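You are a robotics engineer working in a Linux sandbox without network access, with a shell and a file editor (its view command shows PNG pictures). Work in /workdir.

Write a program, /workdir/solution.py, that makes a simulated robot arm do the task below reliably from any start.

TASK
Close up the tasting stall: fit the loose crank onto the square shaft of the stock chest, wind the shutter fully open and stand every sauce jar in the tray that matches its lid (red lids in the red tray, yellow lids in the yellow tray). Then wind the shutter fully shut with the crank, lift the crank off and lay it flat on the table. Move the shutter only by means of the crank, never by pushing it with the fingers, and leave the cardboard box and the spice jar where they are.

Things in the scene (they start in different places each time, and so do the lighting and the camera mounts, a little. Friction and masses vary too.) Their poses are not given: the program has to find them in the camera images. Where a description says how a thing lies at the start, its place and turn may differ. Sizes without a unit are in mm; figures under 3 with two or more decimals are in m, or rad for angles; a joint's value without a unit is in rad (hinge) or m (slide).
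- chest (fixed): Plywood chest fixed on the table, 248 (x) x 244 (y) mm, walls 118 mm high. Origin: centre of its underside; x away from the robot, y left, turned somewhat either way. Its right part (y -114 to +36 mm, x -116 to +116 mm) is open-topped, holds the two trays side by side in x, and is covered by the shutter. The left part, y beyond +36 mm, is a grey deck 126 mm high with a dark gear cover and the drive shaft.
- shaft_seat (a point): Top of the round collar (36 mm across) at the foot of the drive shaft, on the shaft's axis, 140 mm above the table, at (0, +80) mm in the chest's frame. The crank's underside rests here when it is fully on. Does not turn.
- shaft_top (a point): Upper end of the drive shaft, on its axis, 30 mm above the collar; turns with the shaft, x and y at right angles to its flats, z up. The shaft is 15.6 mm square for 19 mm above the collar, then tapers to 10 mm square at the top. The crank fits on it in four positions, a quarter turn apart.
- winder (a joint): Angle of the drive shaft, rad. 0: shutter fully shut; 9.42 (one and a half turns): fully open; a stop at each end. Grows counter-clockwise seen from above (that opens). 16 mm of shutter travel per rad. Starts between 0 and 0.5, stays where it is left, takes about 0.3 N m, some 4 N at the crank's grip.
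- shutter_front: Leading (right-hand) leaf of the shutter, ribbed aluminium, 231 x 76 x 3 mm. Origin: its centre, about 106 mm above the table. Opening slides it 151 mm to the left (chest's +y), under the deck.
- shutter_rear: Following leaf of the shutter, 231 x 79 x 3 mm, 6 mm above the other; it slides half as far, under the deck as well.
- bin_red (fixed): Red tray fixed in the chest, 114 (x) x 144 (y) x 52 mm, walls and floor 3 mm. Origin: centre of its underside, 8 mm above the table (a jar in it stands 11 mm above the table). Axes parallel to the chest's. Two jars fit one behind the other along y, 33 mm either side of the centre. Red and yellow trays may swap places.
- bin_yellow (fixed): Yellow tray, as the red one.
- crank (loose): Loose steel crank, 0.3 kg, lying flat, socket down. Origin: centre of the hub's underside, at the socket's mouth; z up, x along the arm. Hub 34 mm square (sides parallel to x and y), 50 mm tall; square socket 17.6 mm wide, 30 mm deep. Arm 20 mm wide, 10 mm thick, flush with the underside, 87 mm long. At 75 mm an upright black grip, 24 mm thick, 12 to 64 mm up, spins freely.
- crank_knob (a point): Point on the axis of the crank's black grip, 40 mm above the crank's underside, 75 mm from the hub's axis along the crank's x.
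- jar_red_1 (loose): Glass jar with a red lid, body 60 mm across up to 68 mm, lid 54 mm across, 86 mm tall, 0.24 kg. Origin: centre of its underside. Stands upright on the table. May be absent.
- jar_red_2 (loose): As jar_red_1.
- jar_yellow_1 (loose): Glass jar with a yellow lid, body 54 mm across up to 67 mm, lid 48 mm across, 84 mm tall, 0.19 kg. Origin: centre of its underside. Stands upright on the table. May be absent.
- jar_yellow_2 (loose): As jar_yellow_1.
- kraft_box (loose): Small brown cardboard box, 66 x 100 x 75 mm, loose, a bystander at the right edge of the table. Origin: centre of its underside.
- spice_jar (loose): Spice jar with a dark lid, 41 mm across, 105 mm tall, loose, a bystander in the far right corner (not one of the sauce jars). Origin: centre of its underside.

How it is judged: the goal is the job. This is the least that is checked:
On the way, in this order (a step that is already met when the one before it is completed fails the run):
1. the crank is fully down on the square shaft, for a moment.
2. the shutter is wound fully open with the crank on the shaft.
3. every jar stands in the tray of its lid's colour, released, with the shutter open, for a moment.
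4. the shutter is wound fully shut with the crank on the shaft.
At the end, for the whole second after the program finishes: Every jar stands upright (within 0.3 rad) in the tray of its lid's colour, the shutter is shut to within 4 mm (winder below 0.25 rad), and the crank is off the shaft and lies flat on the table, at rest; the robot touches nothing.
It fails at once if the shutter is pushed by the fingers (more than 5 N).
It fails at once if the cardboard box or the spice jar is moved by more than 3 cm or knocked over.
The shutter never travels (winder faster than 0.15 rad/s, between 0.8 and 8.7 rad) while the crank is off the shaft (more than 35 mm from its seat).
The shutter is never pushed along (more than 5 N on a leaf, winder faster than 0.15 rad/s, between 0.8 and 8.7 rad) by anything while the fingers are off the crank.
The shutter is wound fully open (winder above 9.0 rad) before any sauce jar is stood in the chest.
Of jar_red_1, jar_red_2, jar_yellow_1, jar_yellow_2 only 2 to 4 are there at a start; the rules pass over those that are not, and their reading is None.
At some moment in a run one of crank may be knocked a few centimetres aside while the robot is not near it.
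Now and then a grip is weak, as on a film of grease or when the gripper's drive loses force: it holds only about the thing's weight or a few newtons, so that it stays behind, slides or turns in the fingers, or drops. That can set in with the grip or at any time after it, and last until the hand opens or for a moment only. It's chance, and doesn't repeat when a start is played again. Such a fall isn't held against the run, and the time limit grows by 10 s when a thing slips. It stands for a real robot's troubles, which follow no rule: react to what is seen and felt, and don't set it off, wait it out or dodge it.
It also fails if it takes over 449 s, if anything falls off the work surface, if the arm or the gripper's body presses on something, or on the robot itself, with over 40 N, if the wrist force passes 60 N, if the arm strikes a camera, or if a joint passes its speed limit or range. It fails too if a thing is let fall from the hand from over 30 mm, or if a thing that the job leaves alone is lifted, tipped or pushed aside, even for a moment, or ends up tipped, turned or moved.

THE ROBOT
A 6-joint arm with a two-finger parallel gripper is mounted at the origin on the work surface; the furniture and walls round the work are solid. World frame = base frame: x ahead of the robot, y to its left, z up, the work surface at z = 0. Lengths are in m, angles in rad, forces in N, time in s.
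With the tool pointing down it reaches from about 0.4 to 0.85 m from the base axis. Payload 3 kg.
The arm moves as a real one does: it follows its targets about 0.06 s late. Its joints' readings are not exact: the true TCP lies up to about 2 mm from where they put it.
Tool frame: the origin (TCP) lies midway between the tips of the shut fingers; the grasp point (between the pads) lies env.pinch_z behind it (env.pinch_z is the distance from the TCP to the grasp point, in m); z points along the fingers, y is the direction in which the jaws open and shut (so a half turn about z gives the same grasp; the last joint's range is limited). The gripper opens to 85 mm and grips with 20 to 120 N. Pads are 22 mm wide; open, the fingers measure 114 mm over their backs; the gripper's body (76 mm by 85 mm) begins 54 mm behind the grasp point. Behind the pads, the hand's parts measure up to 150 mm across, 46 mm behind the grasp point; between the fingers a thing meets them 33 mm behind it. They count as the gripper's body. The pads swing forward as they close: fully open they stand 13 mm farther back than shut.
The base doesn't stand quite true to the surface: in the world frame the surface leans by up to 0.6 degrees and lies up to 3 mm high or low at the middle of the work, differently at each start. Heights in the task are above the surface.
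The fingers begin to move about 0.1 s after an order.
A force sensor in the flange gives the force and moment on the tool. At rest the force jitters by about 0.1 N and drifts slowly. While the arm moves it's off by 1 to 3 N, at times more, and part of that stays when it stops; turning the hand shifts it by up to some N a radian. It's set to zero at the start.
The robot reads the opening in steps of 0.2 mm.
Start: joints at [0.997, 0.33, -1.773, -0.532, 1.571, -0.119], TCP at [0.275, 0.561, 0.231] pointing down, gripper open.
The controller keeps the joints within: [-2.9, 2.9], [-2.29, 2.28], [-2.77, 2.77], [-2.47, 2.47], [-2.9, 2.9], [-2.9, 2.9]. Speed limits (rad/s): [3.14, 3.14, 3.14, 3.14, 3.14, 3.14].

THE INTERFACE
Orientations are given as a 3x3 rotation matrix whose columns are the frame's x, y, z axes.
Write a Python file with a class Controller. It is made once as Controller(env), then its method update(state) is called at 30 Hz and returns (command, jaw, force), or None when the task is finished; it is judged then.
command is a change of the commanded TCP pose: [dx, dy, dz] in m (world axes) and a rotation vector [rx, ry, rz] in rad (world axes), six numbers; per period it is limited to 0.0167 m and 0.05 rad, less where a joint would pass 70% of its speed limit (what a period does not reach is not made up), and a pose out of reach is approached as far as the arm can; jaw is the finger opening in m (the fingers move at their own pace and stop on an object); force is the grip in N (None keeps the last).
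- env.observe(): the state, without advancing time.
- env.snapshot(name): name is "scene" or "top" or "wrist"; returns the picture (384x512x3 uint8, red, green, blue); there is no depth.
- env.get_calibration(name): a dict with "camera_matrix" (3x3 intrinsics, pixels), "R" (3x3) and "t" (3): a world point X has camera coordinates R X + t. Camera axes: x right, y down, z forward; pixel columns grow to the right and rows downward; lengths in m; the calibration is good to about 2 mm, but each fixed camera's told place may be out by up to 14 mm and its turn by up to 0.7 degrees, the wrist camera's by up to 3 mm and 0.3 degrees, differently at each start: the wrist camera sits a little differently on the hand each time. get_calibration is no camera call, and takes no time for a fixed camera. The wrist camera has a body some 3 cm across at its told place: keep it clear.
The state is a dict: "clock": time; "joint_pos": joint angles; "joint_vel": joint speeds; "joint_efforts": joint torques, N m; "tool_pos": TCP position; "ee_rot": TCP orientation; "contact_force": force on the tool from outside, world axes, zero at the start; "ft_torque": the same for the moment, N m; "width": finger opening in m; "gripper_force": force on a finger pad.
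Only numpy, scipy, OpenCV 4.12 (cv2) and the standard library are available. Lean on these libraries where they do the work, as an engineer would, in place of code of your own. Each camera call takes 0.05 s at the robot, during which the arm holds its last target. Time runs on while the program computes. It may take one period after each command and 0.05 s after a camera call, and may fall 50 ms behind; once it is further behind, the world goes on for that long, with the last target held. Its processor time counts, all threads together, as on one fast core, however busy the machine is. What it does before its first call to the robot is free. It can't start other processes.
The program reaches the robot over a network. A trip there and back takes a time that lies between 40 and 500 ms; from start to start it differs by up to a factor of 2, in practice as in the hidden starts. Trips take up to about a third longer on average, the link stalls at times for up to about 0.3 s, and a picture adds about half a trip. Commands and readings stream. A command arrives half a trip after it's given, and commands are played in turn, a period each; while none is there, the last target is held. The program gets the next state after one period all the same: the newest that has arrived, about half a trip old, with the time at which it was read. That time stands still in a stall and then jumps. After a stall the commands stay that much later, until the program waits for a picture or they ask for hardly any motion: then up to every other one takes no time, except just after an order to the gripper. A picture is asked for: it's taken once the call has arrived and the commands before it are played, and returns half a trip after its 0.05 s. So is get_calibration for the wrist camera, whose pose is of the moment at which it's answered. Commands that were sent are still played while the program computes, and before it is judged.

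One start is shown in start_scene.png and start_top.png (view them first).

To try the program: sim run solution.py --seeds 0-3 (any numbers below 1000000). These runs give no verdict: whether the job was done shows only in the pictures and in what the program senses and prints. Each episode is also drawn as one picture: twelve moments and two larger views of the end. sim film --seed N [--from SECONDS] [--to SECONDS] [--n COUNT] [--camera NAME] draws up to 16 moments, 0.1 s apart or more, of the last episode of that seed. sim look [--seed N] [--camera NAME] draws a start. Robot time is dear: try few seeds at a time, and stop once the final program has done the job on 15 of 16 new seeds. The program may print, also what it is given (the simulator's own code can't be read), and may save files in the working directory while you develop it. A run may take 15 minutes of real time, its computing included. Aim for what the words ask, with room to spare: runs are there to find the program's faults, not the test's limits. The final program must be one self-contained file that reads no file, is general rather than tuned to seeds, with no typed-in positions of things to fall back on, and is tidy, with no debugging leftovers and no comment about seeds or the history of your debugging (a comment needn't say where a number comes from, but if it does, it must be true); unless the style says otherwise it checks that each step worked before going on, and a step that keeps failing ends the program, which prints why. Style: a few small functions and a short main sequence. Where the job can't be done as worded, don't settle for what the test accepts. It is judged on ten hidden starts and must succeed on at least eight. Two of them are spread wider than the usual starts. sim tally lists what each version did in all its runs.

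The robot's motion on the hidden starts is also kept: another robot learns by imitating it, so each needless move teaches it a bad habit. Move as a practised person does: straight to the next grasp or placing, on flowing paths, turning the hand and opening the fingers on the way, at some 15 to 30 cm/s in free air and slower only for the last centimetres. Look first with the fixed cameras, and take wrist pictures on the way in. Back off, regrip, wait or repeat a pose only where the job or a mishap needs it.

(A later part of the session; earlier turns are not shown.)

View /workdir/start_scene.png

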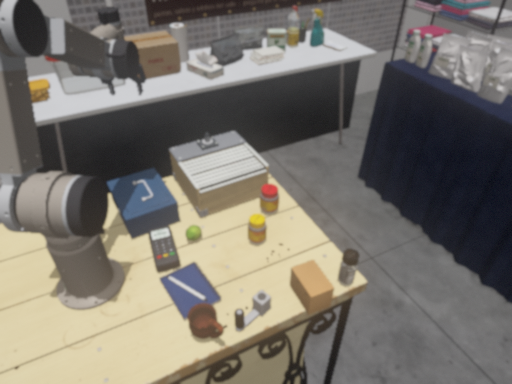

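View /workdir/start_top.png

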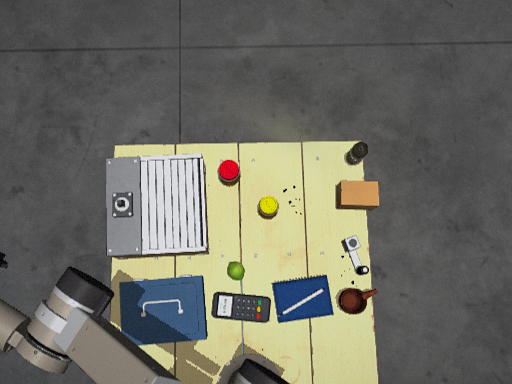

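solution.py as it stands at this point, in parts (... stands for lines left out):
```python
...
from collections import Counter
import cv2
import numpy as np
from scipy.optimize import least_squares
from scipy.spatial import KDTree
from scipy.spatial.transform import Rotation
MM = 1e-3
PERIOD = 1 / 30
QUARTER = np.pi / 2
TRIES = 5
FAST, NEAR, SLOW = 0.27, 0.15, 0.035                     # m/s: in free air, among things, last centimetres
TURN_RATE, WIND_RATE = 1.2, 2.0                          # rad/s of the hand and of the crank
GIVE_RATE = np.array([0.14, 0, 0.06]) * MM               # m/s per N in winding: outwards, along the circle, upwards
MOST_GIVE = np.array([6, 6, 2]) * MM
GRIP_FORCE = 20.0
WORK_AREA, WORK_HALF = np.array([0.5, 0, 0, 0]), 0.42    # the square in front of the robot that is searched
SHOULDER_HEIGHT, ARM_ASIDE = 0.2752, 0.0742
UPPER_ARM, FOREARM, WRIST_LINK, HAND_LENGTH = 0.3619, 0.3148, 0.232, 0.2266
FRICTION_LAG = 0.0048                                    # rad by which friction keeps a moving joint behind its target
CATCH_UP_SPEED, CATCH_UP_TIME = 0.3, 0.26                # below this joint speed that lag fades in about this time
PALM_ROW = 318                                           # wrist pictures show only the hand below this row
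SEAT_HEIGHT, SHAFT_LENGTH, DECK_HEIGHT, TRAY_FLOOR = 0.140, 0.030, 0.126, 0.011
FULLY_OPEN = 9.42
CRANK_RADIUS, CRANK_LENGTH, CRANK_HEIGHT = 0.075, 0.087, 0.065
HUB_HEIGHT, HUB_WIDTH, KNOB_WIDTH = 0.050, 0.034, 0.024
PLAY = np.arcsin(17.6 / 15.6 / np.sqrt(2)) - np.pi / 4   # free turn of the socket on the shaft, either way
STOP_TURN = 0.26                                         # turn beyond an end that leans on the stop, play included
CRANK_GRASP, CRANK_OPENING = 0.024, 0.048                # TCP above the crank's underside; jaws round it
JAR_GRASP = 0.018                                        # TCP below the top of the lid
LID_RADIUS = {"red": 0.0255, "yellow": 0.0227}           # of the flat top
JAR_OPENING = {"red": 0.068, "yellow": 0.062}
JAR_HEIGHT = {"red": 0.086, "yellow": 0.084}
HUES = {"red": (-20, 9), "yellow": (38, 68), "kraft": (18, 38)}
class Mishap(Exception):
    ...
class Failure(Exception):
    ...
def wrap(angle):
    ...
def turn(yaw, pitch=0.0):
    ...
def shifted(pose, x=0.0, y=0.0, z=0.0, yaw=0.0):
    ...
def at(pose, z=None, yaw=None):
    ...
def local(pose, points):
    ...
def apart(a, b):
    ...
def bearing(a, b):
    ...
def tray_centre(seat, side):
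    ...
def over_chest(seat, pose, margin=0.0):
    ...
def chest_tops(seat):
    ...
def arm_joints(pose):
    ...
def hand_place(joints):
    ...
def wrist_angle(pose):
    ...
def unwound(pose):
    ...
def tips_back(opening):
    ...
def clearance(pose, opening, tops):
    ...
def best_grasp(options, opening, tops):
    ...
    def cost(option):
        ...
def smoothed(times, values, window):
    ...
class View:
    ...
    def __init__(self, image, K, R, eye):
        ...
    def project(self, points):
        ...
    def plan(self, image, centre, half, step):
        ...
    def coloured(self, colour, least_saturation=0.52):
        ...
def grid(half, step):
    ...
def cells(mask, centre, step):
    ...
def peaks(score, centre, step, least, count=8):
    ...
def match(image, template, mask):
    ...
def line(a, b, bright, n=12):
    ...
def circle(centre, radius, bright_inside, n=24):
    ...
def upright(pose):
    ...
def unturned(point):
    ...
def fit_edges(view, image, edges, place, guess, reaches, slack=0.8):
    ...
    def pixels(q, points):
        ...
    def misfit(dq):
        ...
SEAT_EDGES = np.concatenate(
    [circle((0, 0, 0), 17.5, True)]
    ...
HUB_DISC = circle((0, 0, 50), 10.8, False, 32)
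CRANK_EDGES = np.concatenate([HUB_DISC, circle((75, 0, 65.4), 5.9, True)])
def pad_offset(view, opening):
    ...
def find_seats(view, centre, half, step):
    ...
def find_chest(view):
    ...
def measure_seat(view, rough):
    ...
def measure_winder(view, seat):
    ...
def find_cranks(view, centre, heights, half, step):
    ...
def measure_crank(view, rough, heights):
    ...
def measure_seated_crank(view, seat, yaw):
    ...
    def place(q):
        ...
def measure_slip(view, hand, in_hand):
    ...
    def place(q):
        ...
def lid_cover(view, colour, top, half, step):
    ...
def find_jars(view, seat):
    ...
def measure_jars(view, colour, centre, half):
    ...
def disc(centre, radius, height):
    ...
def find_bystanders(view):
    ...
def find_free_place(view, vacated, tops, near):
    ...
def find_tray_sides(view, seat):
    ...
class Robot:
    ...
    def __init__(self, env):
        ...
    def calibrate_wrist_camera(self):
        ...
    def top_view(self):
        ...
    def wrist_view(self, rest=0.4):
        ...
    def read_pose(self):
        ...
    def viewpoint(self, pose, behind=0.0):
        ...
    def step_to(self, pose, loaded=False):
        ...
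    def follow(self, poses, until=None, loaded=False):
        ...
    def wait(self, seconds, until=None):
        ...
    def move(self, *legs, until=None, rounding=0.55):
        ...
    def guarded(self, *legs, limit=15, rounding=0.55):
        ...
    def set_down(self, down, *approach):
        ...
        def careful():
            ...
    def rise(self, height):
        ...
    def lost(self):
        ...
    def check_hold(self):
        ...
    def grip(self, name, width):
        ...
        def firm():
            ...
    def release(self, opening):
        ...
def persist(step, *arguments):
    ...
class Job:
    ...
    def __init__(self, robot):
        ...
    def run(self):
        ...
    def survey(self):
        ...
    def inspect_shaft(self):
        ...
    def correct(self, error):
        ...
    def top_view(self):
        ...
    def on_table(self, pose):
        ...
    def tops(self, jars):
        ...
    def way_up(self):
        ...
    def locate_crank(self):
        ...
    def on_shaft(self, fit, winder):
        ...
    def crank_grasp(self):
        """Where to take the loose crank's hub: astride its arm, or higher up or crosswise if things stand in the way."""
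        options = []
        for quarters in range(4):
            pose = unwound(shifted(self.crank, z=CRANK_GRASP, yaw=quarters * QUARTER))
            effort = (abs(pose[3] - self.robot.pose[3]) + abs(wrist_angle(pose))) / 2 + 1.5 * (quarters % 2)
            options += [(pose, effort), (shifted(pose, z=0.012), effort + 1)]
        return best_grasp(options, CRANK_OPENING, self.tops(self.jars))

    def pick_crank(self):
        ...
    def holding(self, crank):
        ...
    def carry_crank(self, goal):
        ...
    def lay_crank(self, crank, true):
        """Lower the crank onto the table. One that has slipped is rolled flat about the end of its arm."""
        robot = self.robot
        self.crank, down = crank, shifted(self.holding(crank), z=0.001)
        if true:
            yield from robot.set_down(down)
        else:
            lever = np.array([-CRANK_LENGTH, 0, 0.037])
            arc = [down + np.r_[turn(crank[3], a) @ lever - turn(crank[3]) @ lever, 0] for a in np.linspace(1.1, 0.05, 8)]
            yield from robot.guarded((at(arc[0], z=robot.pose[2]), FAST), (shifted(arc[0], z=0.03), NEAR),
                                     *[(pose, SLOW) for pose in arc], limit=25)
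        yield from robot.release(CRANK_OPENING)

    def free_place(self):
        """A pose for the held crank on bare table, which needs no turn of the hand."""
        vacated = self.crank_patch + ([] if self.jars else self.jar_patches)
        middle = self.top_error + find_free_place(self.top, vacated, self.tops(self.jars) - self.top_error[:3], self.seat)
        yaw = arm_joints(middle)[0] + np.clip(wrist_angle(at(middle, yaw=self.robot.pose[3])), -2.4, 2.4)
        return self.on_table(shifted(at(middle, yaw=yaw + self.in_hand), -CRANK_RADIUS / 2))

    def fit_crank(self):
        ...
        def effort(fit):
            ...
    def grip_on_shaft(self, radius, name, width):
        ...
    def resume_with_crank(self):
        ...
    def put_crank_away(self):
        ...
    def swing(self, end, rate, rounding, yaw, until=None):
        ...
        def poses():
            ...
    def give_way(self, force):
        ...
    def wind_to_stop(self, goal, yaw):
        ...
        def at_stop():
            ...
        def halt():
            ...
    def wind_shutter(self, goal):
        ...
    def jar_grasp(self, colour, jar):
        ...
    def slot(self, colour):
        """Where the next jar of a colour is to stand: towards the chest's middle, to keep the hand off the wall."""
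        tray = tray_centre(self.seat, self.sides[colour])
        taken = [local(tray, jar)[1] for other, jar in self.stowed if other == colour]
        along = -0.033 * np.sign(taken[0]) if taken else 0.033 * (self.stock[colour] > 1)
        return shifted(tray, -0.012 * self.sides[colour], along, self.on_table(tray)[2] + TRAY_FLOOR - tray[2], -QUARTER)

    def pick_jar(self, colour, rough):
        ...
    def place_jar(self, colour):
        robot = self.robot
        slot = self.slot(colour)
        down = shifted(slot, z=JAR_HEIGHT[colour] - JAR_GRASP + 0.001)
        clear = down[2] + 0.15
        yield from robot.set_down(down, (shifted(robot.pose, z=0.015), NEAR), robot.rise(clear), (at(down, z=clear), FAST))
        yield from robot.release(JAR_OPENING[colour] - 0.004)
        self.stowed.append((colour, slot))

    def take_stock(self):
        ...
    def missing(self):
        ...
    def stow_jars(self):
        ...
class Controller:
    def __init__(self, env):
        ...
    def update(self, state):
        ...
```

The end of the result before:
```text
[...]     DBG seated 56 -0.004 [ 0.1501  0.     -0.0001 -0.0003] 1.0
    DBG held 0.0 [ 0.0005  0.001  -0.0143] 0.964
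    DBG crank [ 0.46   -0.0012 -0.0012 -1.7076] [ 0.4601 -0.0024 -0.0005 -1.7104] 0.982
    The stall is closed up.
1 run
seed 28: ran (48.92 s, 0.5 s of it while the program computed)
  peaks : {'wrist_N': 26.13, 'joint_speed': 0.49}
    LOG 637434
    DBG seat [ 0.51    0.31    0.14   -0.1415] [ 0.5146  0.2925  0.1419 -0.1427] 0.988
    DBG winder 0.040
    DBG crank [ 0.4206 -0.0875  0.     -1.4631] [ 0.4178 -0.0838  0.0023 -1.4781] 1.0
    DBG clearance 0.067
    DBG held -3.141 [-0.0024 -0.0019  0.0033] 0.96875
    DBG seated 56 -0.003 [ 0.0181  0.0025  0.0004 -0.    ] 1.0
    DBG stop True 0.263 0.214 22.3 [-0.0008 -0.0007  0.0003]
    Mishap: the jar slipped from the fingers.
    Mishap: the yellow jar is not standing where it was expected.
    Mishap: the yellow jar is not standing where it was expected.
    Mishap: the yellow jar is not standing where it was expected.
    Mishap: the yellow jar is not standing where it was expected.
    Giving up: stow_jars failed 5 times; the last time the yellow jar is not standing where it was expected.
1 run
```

```bash
cd /workdir && dev/x "pics(637434,6)"
```

View /workdir/dev/m2.png

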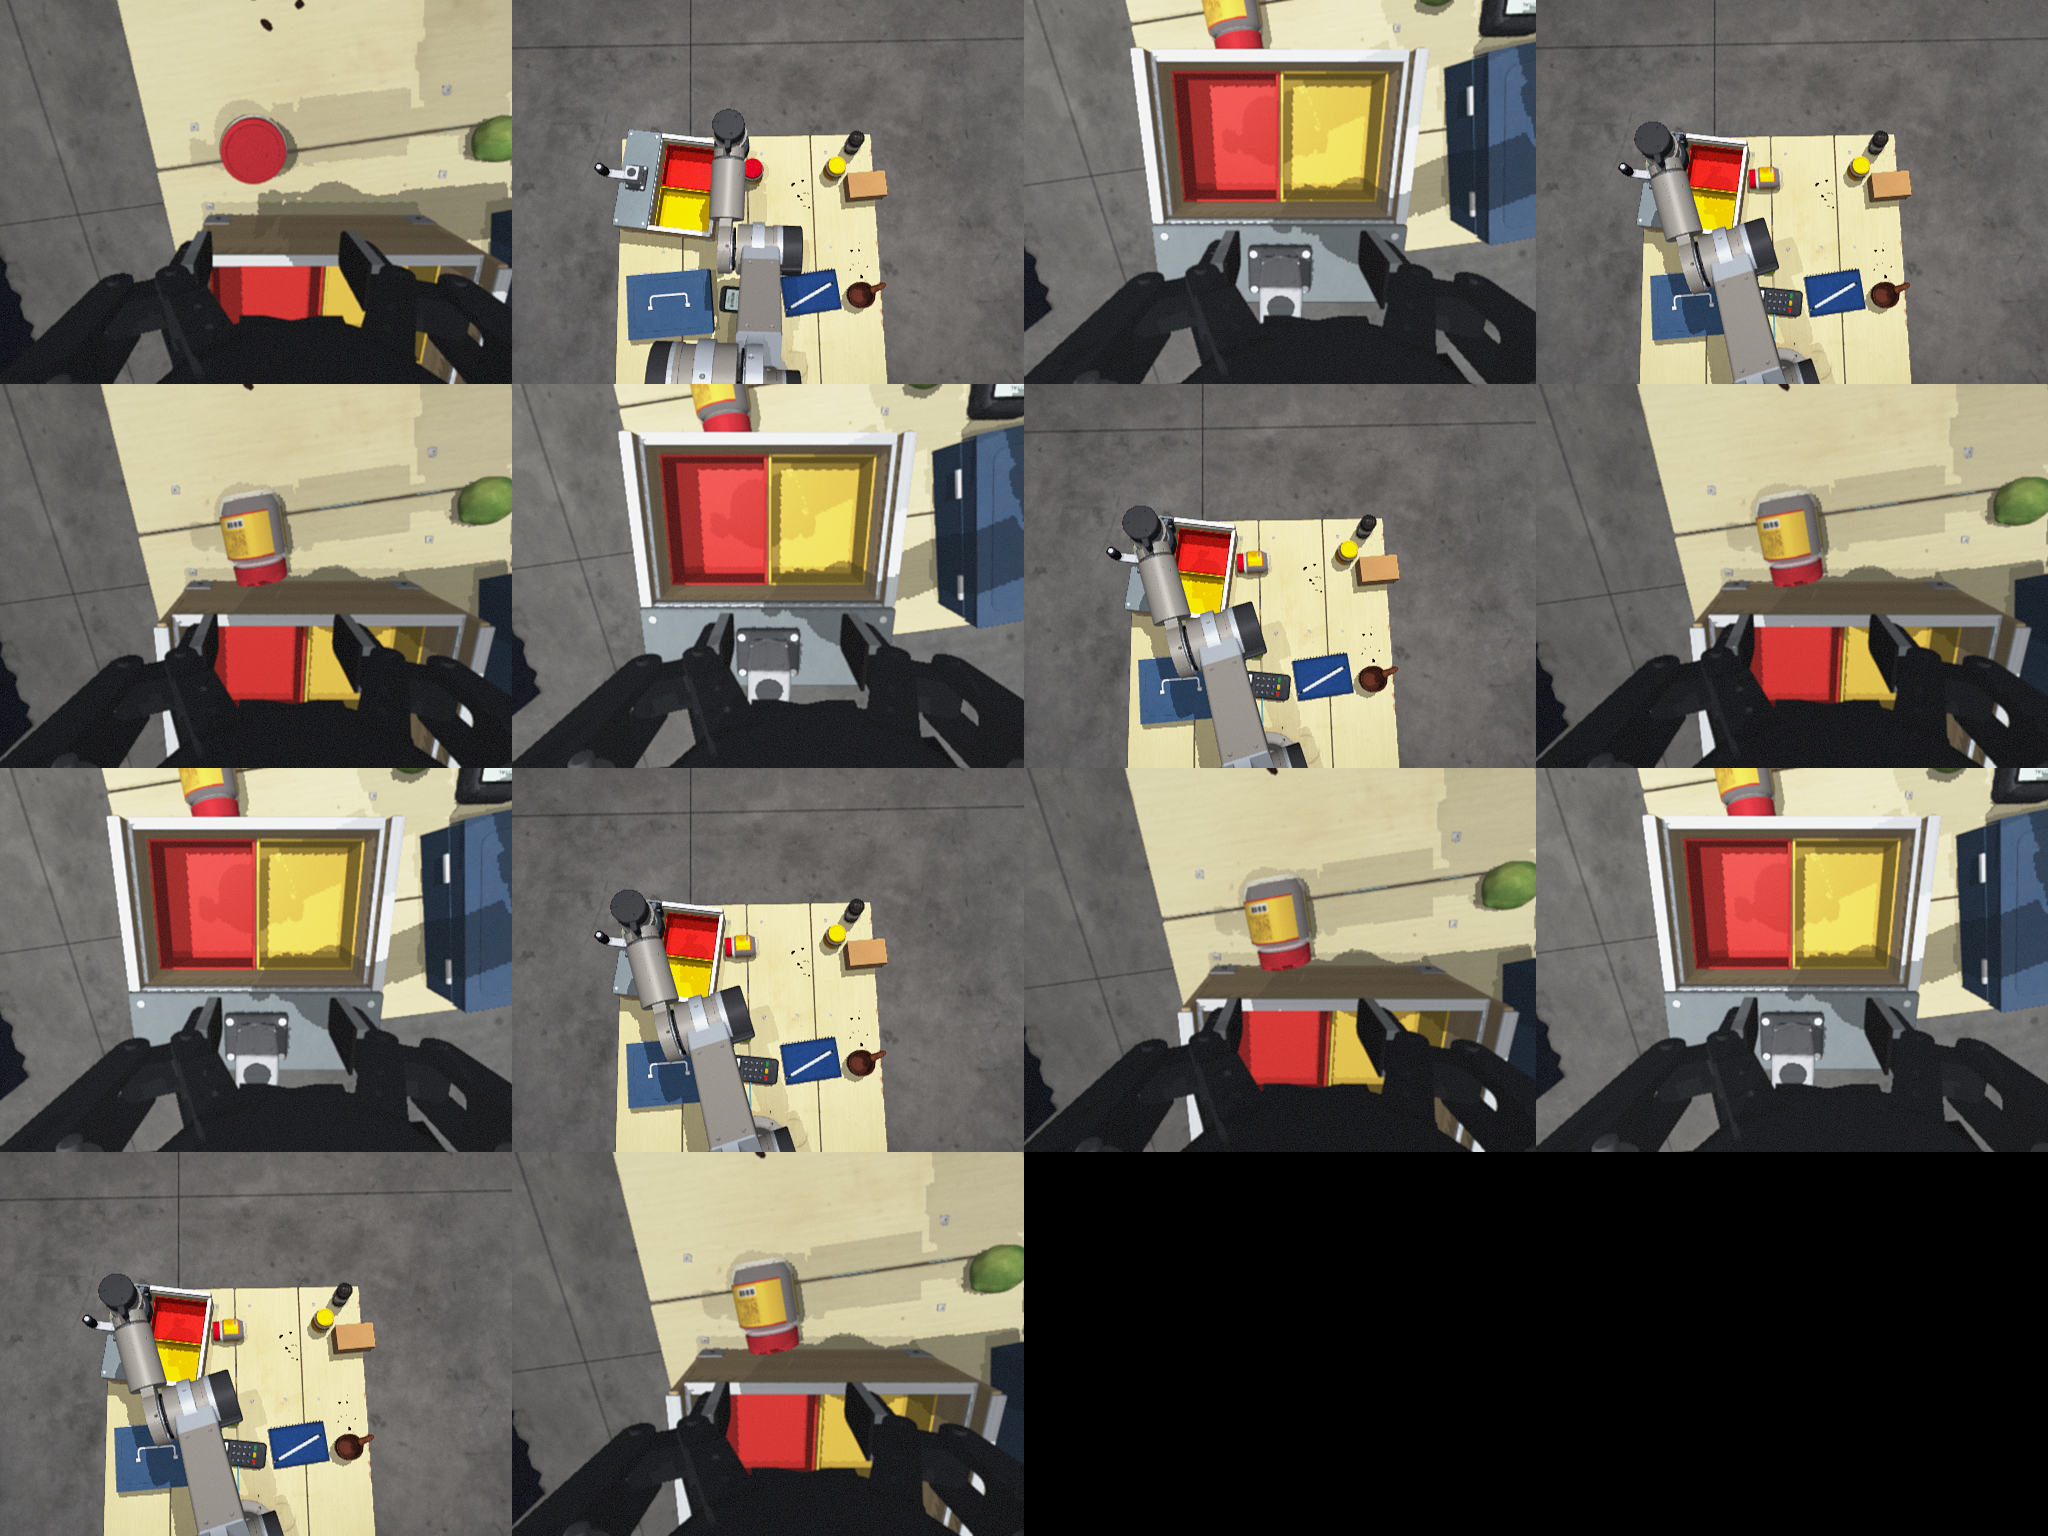

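```bash
cd /workdir && cat > dev/e10.py <<'EOF'
edit(
('''        """Where to take the loose crank's hub: astride its arm, or higher up or crosswise if things stand in the way."""''',
 '''        """Where to take the loose crank's hub: astride its arm, or higher or crosswise if things are in the way."""'''),
('''            arc = [down + np.r_[turn(crank[3], a) @ lever - turn(crank[3]) @ lever, 0] for a in np.linspace(1.1, 0.05, 8)]''',
 '''            arc = [down + np.r_[(turn(crank[3], a) - turn(crank[3])) @ lever, 0] for a in np.linspace(1.1, 0.05, 8)]'''),
('''        middle = self.top_error + find_free_place(self.top, vacated, self.tops(self.jars) - self.top_error[:3], self.seat)''',
 '''        tops = self.tops(self.jars) - self.top_error[:3]
        middle = find_free_place(self.top, vacated, tops, self.seat) + self.top_error'''),
('''        return shifted(tray, -0.012 * self.sides[colour], along, self.on_table(tray)[2] + TRAY_FLOOR - tray[2], -QUARTER)''',
 '''        return shifted(self.on_table(tray), -0.012 * self.sides[colour], along, TRAY_FLOOR, -QUARTER)'''),
('''        yield from robot.set_down(down, (shifted(robot.pose, z=0.015), NEAR), robot.rise(clear), (at(down, z=clear), FAST))''',
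 '''        away = shifted(robot.pose, z=0.015), NEAR
        yield from robot.set_down(down, away, robot.rise(clear), (at(down, z=clear), FAST))'''),
)
EOF
dev/x "exec(open('dev/e10.py').read())"; cp solution.py dev/v4_dbg.py; sed -i '/print("DBG/d' solution.py; awk 'length>120{print NR}' solution.py; grep -n "print" solution.py; wc -l solution.py; sim run solution.py --seeds 100-103 | tee dev/final.txt
```

```text
577:            print(f"The {self.held_name} is not as it was in the fingers: setting it down by touch.")
624:            print(f"Mishap: {reason}.")
1016:            print("The stall is closed up.")
1018:            print(f"Giving up: {reason}.")
1019 solution.py
seed 100: ran (62.82 s, 0.07 s of it while the program computed)
  peaks (forces smoothed over 0.04 s; joint_speed as a share of its limit): {'wrist_N': 23.38, 'joint_speed': 0.46}
  printed:
    The stall is closed up.
seed 101: ran (77.41 s, 0.3 s of it while the program computed)
  peaks (forces smoothed over 0.04 s; joint_speed as a share of its limit): {'wrist_N': 24.25, 'joint_speed': 0.48}
  printed:
    The stall is closed up.
seed 102: ran (57.42 s, 0.37 s of it while the program computed)
  peaks (forces smoothed over 0.04 s; joint_speed as a share of its limit): {'wrist_N': 23.57, 'joint_speed': 0.38}
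  printed:
    The jar is not as it was in the fingers: setting it down by touch.
    Mishap: a yellow jar cannot be seen standing anywhere.
    Mishap: a yellow jar cannot be seen standing anywhere.
    Mishap: a yellow jar cannot be seen standing anywhere.
    Mishap: a yellow jar cannot be seen standing anywhere.
    Mishap: a yellow jar cannot be seen standing anywhere.
    Giving up: stow_jars failed 5 times; the last time a yellow jar cannot be seen standing anywhere.
seed 103: ran (50.76 s, 0.42 s of it while the program computed)
  peaks (forces smoothed over 0.04 s; joint_speed as a share of its limit): {'wrist_N': 18.59, 'joint_speed': 0.44}
  printed:
    Mishap: a red jar cannot be seen standing anywhere.
    Mishap: a red jar cannot be seen standing anywhere.
    Mishap: a red jar cannot be seen standing anywhere.
    Mishap: a red jar cannot be seen standing anywhere.
    Mishap: a red jar cannot be seen standing anywhere.
    Giving up: stow_jars failed 5 times; the last time a red jar cannot be seen standing anywhere.
seed 100 drawn, picture: /workdir/pics/film_49_100.png
seed 101 drawn, picture: /workdir/pics/film_49_101.png
seed 102 drawn, picture: /workdir/pics/film_49_102.png
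seed 103 drawn, picture: /workdir/pics/film_49_103.png
4 run
```

View /workdir/pics/film_49_102.png

View /workdir/pics/film_49_103.png

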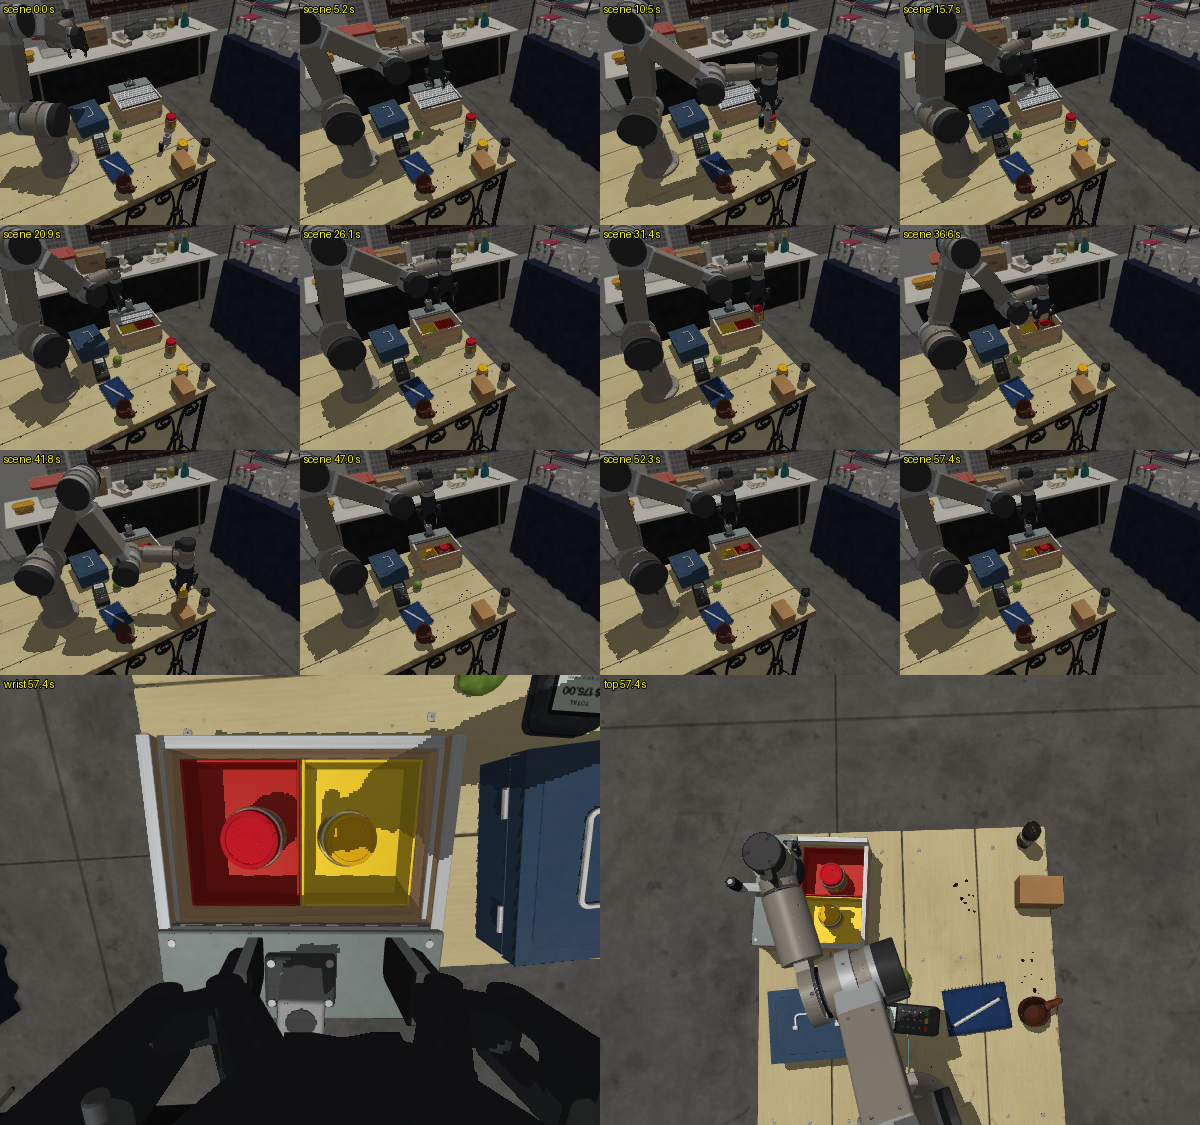

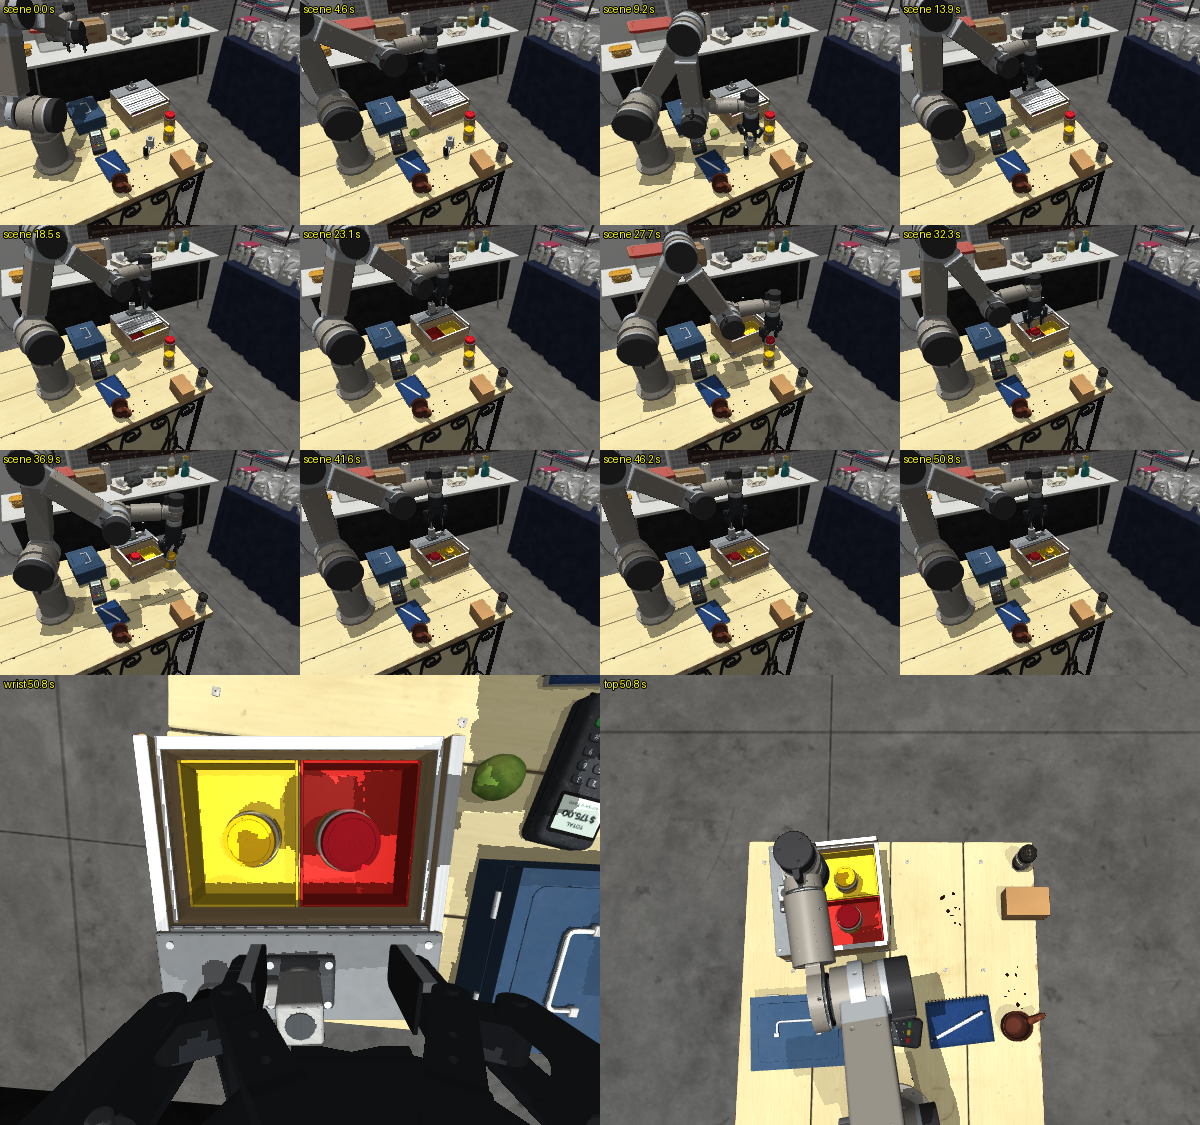

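```bash
cd /workdir && cat >> dev/lib.py <<'E'
def jarviews():
    """(name, view, kind, seat) for tray checks and table looks."""
    import re
    txt=open('dev/all.txt').read();out=[]
    for f in sorted(glob.glob('dev/logs/*.pkl'),key=os.path.getmtime):
        L,V=load(f);n=f[9:-4]
        if len(L)<700: continue
        m=re.search(r'DBG seat \[.*?\] \[(.*?)\]',txt[txt.rindex('LOG '+n):])
        seat=np.array(m.group(1).split(),float)
        for v in V[5:]:
            if v[3][2]>.6: continue
            w=View(*v);l=local(seat,w.eye)
            if abs(l[0])<.035 and abs(l[1]+.144)<.012 and l[2]>.17: out.append((n,w,'tray',seat))
            elif l[1]<-.24 and l[2]<.16 and l[2]>.1: out.append((n,w,'table',seat))
    ref=[o for o in out if o[2]=='tray' and o[0]=='587675'][0];rng=np.random.default_rng(0)
    for s in (102,103):
        im=cv2.resize(cv2.imread(f'pics/film_49_{s}.png')[675:1125,:600,::-1],(512,384),interpolation=cv2.INTER_AREA)
        im=np.clip(cv2.GaussianBlur(im,None,.5)+rng.normal(0,2,im.shape),0,255).astype(np.uint8)
        out.append((str(s),View(im,ref[1].K,ref[1].R,ref[1].eye),'tray',ref[3]))
    return out
E
dev/x "
J=jarviews();print([(o[0],o[2][1]) for o in J])
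ims=[]
for n,w,k,seat in J:
    if k!='tray' or n=='637434': continue
    c=w.rgb[65:230,135:385];h,s,v=cv2.split(cv2.cvtColor(c,cv2.COLOR_RGB2HSV));h=(h+20)%360;h=np.where(h>40,h-50,h)
    ims+=[c,np.dstack([(s-.3)*360]*3),np.dstack([(h-8)*11]*3)]
sheet(ims,9)"
```

View /workdir/dev/m.png

```text
[('928373', 'r'), ('928373', 'a'), ('62315', 'r'), ('62315', 'a'), ('6691', 'r'), ('6691', 'a'), ('30985', 'r'), ('30985', 'a'), ('791821', 'r'), ('791821', 'a'), ('562866', 'r'), ('562866', 'a'), ('832373', 'r'), ('832373', 'a'), ('140019', 'r'), ('140019', 'a'), ('153103', 'r'), ('153103', 'a'), ('400450', 'r'), ('400450', 'a'), ('106830', 'r'), ('106830', 'a'), ('463486', 'r'), ('463486', 'a'), ('587675', 'r'), ('587675', 'a'), ('487755', 'r'), ('487755', 'a'), ('80255', 'r'), ('80255', 'a'), ('637434', 'r'), ('637434', 'r'), ('637434', 'r'), ('637434', 'r'), ('102', 'r'), ('103', 'r')]
```

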